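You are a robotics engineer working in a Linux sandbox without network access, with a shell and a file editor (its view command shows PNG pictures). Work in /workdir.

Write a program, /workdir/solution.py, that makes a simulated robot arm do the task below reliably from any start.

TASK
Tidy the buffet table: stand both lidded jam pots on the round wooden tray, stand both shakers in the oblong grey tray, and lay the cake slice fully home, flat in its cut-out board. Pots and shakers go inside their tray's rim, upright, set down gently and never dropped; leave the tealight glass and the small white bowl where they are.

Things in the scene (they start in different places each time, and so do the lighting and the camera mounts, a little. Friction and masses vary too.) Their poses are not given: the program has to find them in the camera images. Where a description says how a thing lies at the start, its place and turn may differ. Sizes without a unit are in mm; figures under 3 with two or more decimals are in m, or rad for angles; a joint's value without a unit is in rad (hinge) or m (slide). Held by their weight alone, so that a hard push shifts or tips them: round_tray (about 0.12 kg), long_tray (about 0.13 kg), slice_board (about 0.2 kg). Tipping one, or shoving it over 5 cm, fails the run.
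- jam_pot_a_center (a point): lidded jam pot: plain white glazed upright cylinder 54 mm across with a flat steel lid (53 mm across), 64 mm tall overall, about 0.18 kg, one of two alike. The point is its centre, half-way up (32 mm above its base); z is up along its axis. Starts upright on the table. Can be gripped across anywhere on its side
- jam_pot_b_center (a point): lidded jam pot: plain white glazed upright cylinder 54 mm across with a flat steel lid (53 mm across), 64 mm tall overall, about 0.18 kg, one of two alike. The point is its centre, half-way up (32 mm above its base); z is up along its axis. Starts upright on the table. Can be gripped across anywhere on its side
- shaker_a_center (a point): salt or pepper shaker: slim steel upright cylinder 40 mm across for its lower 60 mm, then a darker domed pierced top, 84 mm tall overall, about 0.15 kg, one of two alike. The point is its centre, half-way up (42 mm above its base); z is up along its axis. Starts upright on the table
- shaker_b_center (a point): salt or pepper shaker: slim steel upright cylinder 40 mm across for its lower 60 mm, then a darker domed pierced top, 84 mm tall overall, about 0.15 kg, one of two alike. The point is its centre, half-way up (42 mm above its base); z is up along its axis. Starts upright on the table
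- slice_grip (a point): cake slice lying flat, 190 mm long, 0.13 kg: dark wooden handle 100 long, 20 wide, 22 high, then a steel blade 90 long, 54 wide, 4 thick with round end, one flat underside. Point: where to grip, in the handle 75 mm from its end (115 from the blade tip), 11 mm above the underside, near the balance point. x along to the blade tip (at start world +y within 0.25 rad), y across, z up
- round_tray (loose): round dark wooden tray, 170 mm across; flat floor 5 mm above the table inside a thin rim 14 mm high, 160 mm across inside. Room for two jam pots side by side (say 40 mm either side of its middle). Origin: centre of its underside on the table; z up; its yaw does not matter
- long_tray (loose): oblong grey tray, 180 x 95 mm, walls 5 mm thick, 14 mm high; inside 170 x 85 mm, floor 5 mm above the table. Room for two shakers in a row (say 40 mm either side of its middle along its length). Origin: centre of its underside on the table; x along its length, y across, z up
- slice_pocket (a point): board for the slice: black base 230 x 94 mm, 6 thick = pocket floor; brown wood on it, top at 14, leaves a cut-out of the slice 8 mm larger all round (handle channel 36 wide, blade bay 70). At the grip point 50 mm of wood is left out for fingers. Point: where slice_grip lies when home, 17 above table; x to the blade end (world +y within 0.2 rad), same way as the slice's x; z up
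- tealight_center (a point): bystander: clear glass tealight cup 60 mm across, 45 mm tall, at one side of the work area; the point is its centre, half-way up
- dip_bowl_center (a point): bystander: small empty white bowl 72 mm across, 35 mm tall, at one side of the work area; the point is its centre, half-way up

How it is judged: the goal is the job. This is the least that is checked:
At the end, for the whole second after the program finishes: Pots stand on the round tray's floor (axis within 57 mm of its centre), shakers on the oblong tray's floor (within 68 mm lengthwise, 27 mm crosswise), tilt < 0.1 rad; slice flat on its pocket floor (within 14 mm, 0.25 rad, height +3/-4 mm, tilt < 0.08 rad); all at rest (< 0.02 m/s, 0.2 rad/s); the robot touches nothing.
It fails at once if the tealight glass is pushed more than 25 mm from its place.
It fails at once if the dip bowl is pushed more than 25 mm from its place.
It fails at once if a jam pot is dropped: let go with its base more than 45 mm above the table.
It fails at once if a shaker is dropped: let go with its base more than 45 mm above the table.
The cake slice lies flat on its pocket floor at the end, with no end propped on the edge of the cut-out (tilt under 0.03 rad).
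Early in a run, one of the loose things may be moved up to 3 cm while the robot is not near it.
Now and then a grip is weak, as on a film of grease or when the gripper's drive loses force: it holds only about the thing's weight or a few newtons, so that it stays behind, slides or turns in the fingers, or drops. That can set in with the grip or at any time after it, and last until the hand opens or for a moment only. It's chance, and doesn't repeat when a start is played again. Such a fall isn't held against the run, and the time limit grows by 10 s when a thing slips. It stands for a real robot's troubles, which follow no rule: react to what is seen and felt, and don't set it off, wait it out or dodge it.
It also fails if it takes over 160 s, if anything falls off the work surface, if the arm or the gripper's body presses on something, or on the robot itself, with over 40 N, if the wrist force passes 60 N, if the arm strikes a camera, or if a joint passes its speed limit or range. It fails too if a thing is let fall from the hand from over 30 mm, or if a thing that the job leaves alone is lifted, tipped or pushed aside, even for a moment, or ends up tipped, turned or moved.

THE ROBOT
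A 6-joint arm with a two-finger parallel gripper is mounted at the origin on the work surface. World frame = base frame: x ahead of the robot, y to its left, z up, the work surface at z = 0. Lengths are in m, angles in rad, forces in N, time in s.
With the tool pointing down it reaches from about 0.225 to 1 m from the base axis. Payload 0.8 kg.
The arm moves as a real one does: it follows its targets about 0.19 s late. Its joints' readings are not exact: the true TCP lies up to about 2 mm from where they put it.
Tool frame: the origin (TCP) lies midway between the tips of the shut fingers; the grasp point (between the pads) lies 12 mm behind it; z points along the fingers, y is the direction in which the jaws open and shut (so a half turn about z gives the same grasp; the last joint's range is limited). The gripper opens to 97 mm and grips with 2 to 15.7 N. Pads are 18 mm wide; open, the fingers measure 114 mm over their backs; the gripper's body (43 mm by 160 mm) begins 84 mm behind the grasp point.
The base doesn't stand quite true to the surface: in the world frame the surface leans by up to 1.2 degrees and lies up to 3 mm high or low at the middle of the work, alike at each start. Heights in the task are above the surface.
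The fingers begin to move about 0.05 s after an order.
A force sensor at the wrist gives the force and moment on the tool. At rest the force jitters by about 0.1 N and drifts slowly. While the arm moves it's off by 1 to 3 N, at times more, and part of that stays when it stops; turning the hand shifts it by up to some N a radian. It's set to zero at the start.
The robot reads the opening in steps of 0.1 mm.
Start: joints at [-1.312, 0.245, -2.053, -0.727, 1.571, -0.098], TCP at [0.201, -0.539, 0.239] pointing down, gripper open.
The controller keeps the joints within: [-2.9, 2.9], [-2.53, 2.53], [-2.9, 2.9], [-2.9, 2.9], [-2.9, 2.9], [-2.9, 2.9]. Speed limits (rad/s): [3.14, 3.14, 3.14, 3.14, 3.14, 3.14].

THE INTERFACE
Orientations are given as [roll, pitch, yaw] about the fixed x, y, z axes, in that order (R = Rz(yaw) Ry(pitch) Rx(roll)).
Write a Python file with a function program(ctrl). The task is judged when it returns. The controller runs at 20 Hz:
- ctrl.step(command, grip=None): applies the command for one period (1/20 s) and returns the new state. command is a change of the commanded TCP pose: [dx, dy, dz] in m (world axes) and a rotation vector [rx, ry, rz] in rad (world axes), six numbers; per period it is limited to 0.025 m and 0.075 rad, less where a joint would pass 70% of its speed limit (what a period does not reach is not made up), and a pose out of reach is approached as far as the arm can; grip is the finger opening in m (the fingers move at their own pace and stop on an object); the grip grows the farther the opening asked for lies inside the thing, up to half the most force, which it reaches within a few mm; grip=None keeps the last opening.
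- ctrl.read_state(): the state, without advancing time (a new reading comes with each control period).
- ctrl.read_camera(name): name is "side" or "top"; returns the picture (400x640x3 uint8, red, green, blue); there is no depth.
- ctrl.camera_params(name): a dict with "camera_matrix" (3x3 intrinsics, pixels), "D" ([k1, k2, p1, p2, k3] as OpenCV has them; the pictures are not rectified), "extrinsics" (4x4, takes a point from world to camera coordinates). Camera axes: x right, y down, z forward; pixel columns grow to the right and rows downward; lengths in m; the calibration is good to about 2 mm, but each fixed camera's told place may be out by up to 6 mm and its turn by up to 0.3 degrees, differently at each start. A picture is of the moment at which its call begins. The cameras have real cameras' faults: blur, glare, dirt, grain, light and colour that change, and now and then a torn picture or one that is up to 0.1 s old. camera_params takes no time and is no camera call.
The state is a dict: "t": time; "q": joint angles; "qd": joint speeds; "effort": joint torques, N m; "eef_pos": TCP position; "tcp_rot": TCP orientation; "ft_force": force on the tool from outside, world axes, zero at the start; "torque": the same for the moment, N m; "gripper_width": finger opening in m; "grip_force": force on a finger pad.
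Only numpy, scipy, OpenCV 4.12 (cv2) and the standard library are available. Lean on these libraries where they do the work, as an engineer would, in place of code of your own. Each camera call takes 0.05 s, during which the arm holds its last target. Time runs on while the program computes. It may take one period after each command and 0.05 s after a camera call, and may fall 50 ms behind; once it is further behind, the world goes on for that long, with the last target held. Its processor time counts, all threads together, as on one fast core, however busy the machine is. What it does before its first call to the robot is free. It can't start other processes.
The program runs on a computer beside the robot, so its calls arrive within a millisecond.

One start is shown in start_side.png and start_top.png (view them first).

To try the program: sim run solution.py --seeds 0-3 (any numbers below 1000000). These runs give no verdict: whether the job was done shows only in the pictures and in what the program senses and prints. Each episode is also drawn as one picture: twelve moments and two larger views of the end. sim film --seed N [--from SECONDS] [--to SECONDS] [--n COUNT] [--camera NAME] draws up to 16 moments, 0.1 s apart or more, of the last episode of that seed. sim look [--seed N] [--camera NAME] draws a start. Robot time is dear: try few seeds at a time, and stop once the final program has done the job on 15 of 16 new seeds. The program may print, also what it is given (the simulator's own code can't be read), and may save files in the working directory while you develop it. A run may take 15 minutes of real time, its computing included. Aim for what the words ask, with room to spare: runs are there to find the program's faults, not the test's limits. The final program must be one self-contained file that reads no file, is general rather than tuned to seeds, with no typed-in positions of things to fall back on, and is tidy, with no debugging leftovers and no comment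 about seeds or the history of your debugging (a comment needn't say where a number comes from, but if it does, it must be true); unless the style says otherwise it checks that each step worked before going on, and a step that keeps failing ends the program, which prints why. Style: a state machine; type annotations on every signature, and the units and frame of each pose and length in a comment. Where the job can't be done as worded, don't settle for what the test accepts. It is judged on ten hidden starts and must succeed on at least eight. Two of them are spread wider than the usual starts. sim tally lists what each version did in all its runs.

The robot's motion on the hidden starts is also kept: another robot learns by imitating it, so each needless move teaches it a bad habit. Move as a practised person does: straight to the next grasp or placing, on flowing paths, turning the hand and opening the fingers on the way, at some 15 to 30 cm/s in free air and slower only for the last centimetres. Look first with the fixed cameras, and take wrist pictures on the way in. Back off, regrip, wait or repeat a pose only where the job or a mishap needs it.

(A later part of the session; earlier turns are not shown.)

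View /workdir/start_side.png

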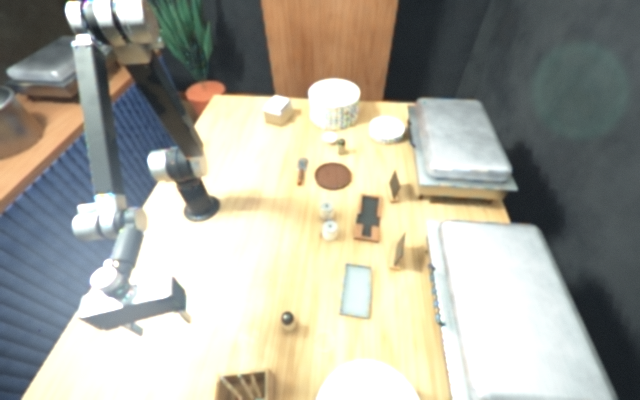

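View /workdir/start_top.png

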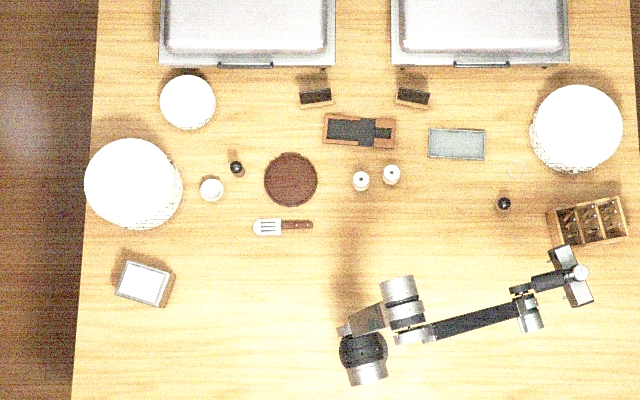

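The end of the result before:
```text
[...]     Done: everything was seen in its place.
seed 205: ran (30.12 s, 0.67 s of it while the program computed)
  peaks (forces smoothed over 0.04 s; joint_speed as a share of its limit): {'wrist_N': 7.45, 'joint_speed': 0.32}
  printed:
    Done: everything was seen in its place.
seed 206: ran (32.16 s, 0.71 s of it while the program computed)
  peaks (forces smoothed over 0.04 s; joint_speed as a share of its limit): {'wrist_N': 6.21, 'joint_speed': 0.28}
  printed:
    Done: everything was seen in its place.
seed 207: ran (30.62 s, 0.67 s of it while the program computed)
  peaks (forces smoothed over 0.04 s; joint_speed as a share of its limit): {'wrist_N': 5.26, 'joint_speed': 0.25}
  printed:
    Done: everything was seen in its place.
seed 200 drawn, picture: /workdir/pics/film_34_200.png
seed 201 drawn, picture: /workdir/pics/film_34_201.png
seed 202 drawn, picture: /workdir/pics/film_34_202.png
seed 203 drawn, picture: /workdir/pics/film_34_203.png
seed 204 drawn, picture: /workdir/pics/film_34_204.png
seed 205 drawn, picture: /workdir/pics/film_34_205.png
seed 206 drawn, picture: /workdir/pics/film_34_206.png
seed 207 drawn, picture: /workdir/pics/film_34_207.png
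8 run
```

```bash
cd /workdir; cat > dev/ends.py <<'E'
import sys,cv2,numpy as np,glob
r=[]
for f in sys.argv[1:]:
    im=cv2.imread(f);t=cv2.resize(im[780:1010,100:520],None,fx=1.7,fy=1.7,interpolation=2);s=cv2.resize(im[810:1090,840:1010],(240,t.shape[0]),interpolation=2)
    o=np.hstack([t,s]);cv2.putText(o,f[-7:-4],(5,20),0,.7,(0,0,255),2);r.append(o)
cv2.imwrite('dev/a.png',np.vstack([np.hstack(r[i:i+2]) for i in range(0,len(r),2)]))
E
python3 dev/ends.py pics/film_34_20*.png; sim film --seed 204 --from 14.5 --to 22 --n 16
```

View /workdir/dev/a.png

```text
picture: /workdir/pics/part_2_204.png
```

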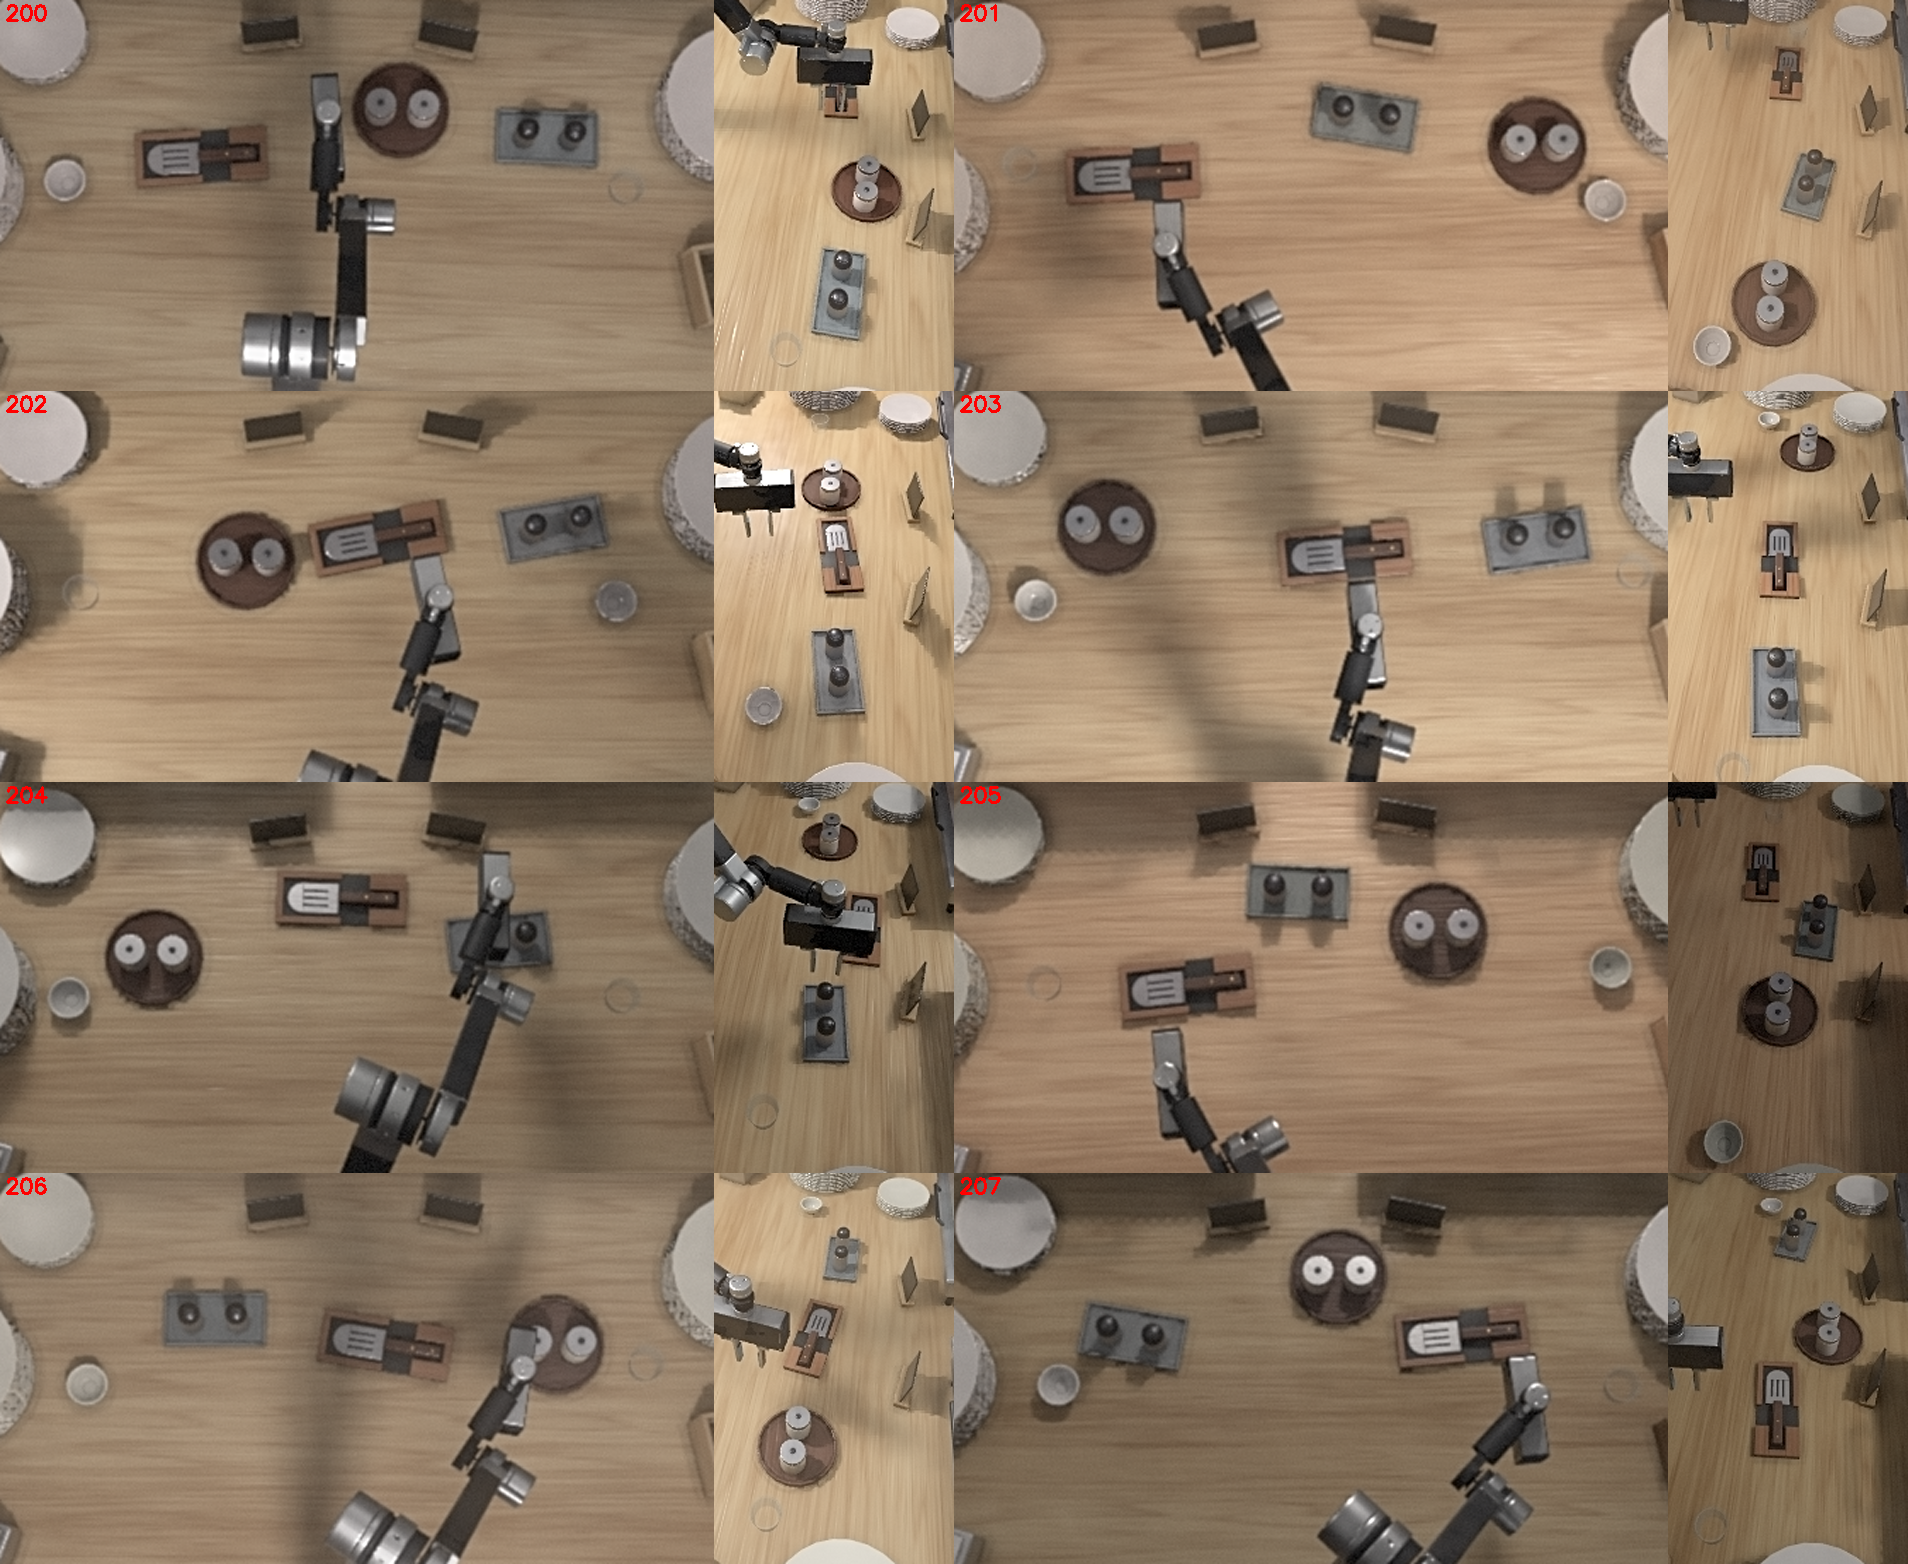

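View /workdir/pics/part_2_204.png

```bash
cd /workdir && sim run solution.py --seeds 208-215 2>&1 | tail -80
```

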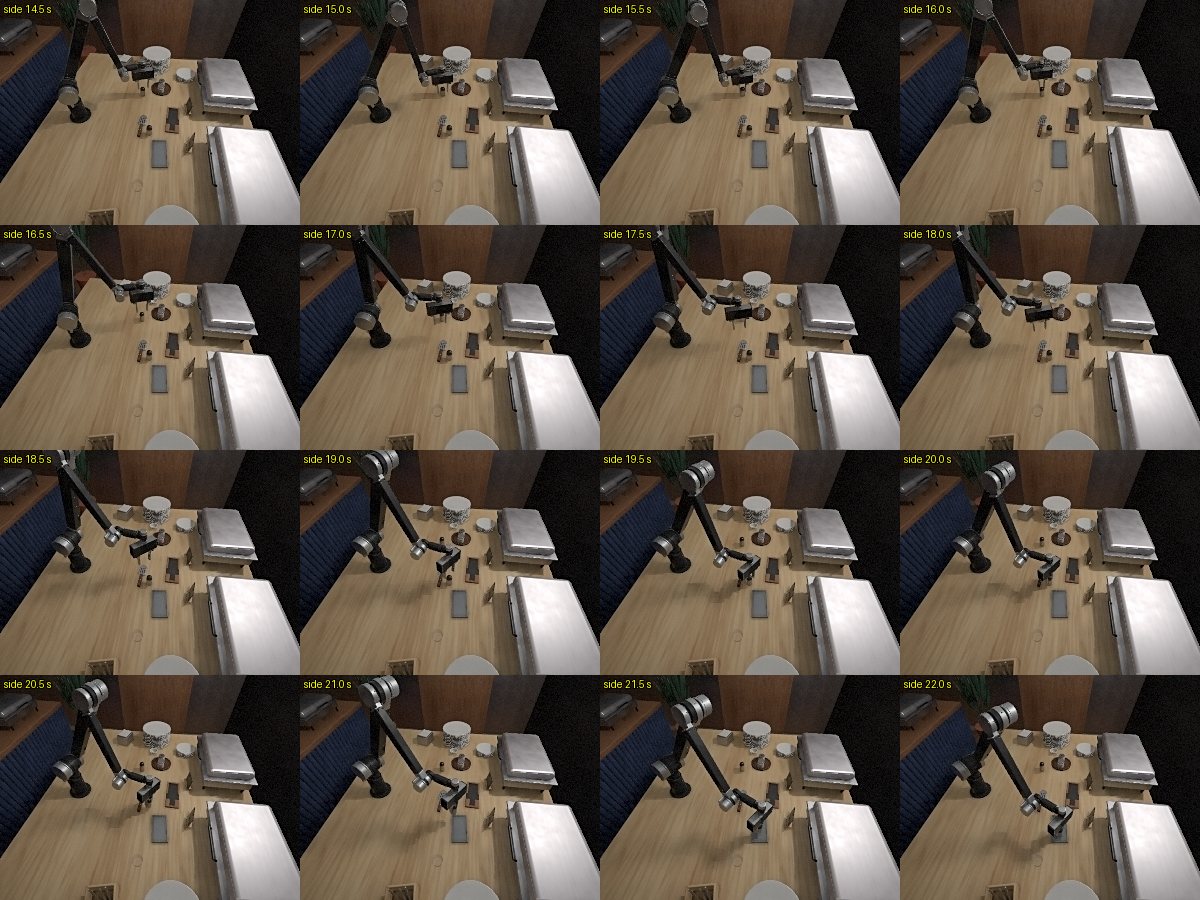

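```text
seed 208: ran (31.66 s, 0.66 s of it while the program computed)
  peaks (forces smoothed over 0.04 s; joint_speed as a share of its limit): {'wrist_N': 5.1, 'joint_speed': 0.32}
  printed:
    Done: everything was seen in its place.
seed 209: ran (36.29 s, 0.69 s of it while the program computed)
  peaks (forces smoothed over 0.04 s; joint_speed as a share of its limit): {'wrist_N': 7.45, 'joint_speed': 0.33}
  printed:
    Done: everything was seen in its place.
seed 210: ran (36.76 s, 0.81 s of it while the program computed)
  peaks (forces smoothed over 0.04 s; joint_speed as a share of its limit): {'wrist_N': 4.55, 'joint_speed': 0.28}
  printed:
    3.8 s, shaker: it slipped out of the fingers
    Done: everything was seen in its place.
seed 211: ran (23.6 s, 1.6 s of it while the program computed)
  peaks (forces smoothed over 0.04 s; joint_speed as a share of its limit): {'wrist_N': 3.35, 'joint_speed': 0.27}
  printed:
    19.2 s, shaker: it slipped out of the fingers
    Stopped: the shaker cannot be found again.
seed 212: ran (34.69 s, 0.64 s of it while the program computed)
  peaks (forces smoothed over 0.04 s; joint_speed as a share of its limit): {'wrist_N': 3.88, 'joint_speed': 0.29}
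  printed:
    Done: everything was seen in its place.
seed 213: ran (36.04 s, 0.79 s of it while the program computed)
  peaks (forces smoothed over 0.04 s; joint_speed as a share of its limit): {'wrist_N': 4.19, 'joint_speed': 0.26}
  printed:
    21.2 s, shaker: it slipped out of the fingers
    Done: everything was seen in its place.
seed 214: ran (32.15 s, 0.65 s of it while the program computed)
  peaks (forces smoothed over 0.04 s; joint_speed as a share of its limit): {'wrist_N': 5.29, 'joint_speed': 0.29}
  printed:
    Done: everything was seen in its place.
seed 215: ran (38.19 s, 0.84 s of it while the program computed)
  peaks (forces smoothed over 0.04 s; joint_speed as a share of its limit): {'wrist_N': 5.74, 'joint_speed': 0.26}
  printed:
    15.8 s, jam pot: it slipped out of the fingers
    Done: everything was seen in its place.
seed 208 drawn, picture: /workdir/pics/film_42_208.png
seed 209 drawn, picture: /workdir/pics/film_42_209.png
seed 210 drawn, picture: /workdir/pics/film_42_210.png
seed 211 drawn, picture: /workdir/pics/film_42_211.png
seed 212 drawn, picture: /workdir/pics/film_42_212.png
seed 213 drawn, picture: /workdir/pics/film_42_213.png
seed 214 drawn, picture: /workdir/pics/film_42_214.png
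seed 215 drawn, picture: /workdir/pics/film_42_215.png
8 run
```

```bash
cd /workdir && python3 dev/ends.py pics/film_42_2{08,09,10,11,12,13,14,15}.png && sim film --seed 211 --from 17.8 --to 23.5 --n 16 --camera top; sim tally | tail -20
```

View /workdir/dev/a.png

View /workdir/pics/film_42_211.png

```text
picture: /workdir/pics/part_3_211.png
version 1, dev/cap.py: 4 runs, on seeds 0-3; peak wrist force 0 N, highest fall 0 mm, largest shift of a thing to be left alone 0 mm
version 2, dev/exp1.py: 1 runs, on seeds 1; peak wrist force 24 N, highest fall 0 mm, largest shift of a thing to be left alone 0 mm
version 3, dev/rec.py: 6 runs, on seeds 1-6; peak wrist force 10 N, highest fall 0 mm, largest shift of a thing to be left alone 0 mm
version 4, dev/rec.py: 6 runs, on seeds 7-12; peak wrist force 7 N, highest fall 0 mm, largest shift of a thing to be left alone 0 mm
version 5, dev/fault.py: 2 runs, on seeds 13-14; peak wrist force 4 N, highest fall 59 mm, largest shift of a thing to be left alone 0 mm
version 6, dev/fault.py: 2 runs, on seeds 13-14; peak wrist force 4 N, highest fall 57 mm, largest shift of a thing to be left alone 0 mm
version 7, dev/fault.py: 3 runs, on seeds 13-15; peak wrist force 14 N, highest fall 93 mm, largest shift of a thing to be left alone 0 mm
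version 8, dev/fault.py: 2 runs, on seeds 16-17; peak wrist force 34 N, highest fall 51 mm, largest shift of a thing to be left alone 0 mm
version 9, solution.py as it stands: 16 runs, on seeds 200-215; peak wrist force 9 N, highest fall 0 mm, largest shift of a thing to be left alone 0 mm
```

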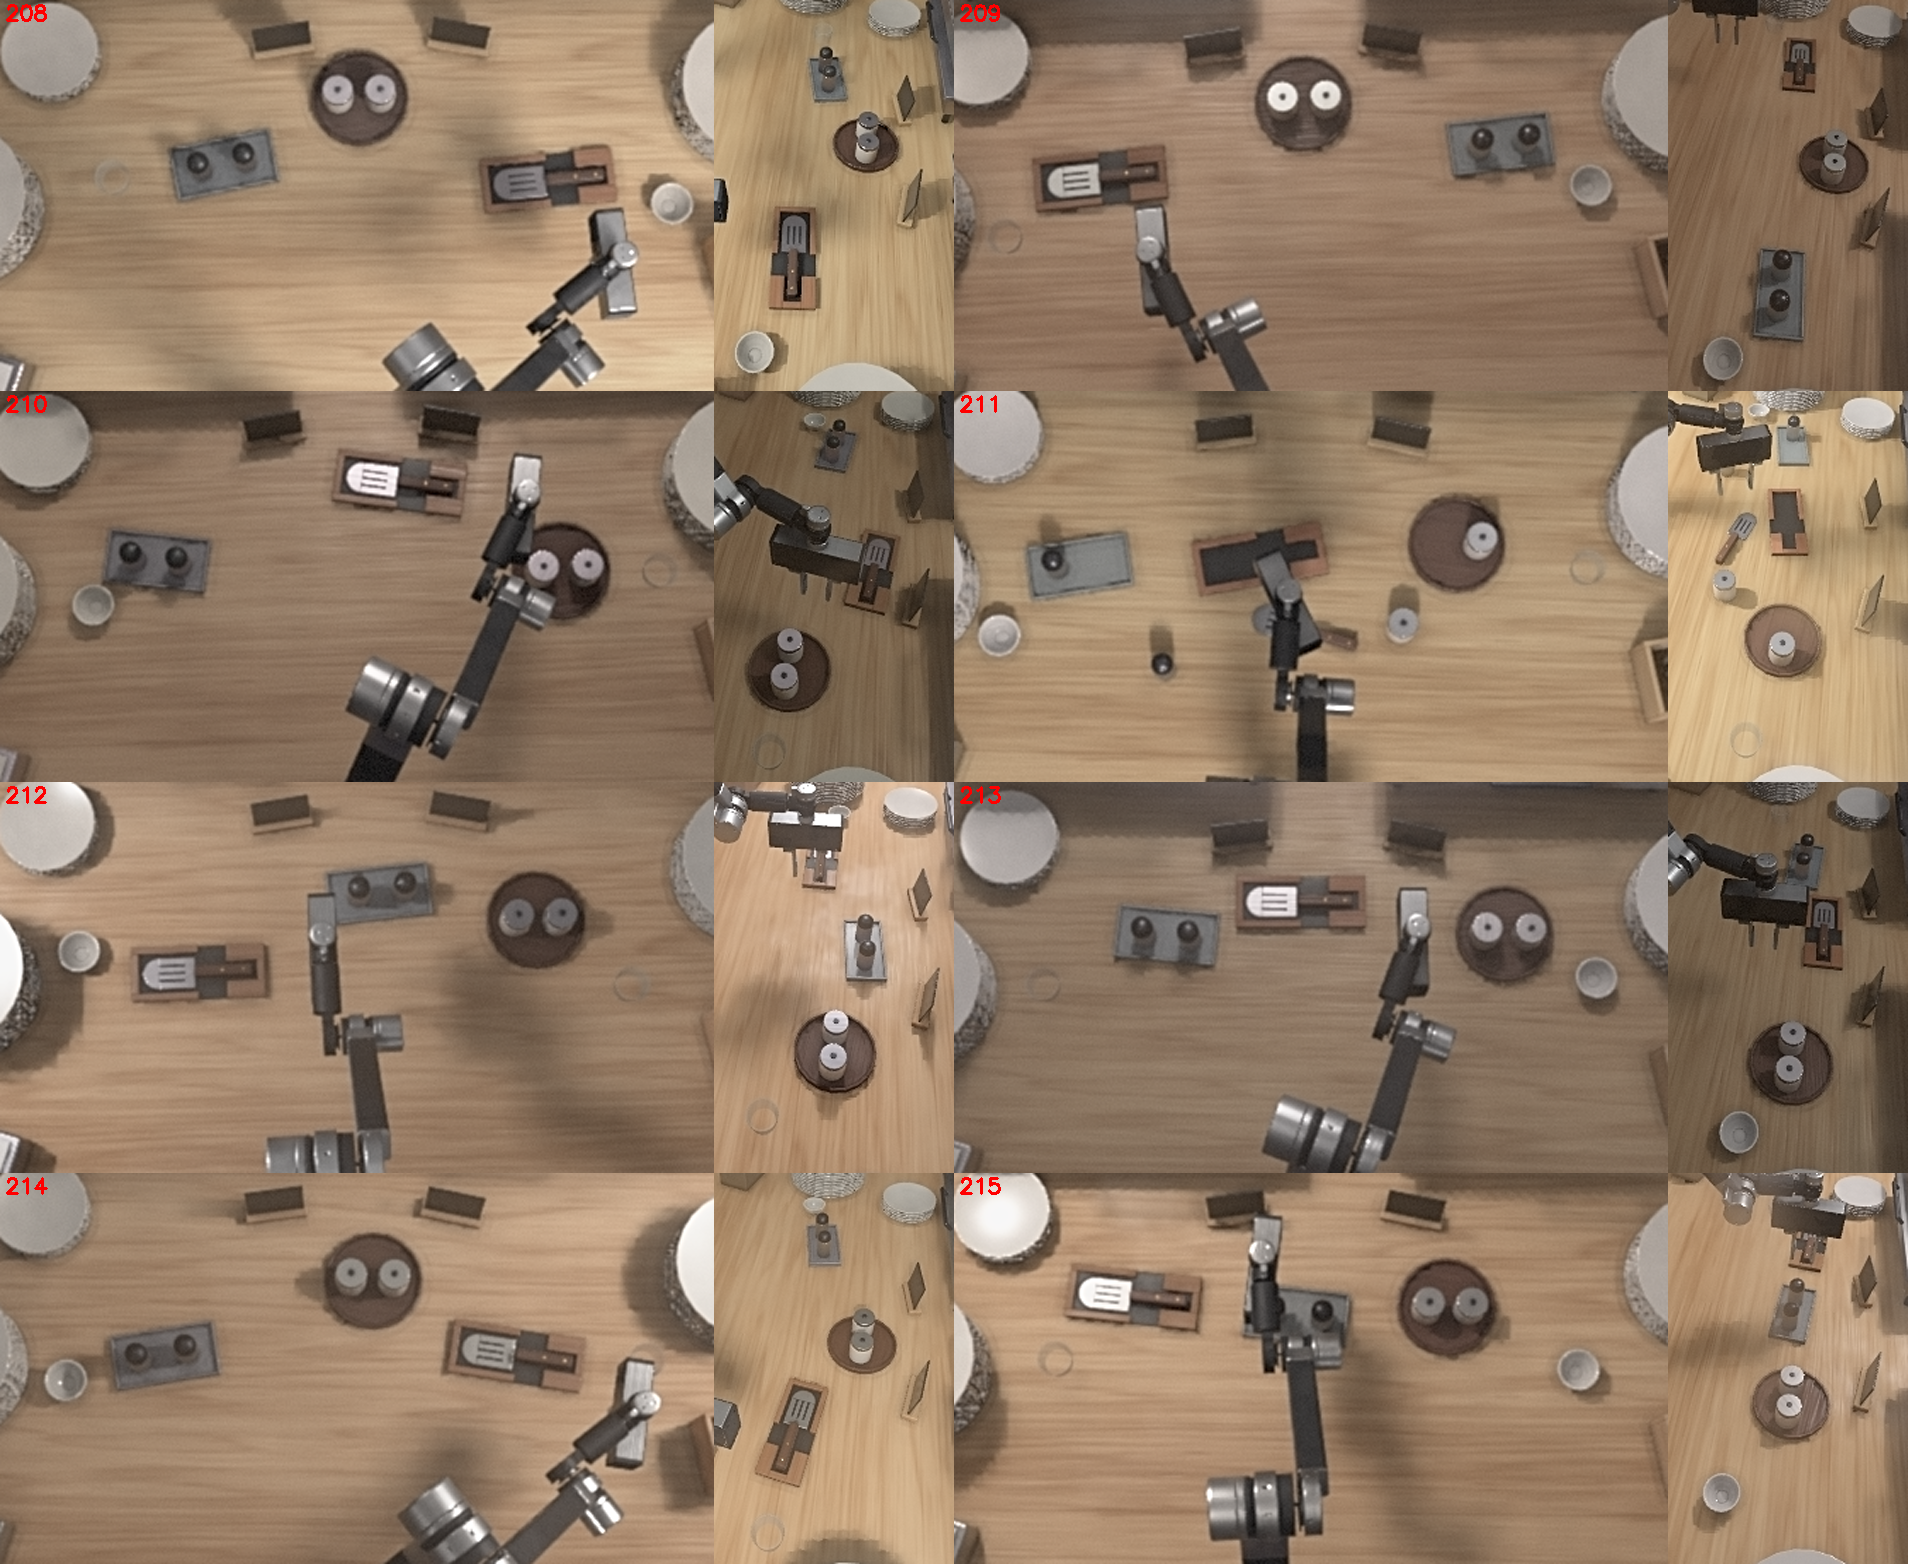

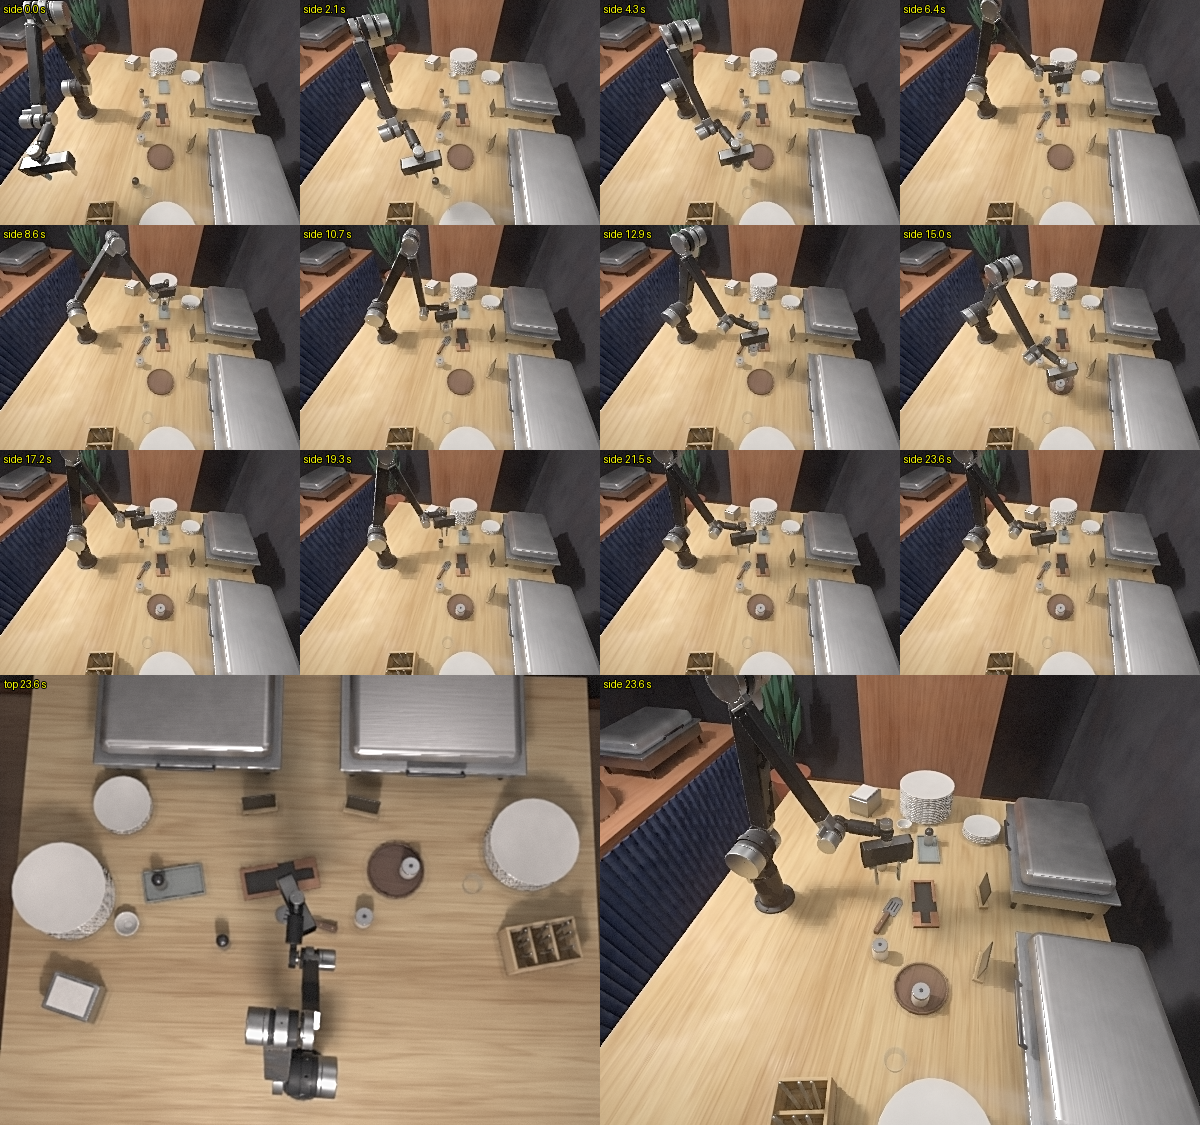

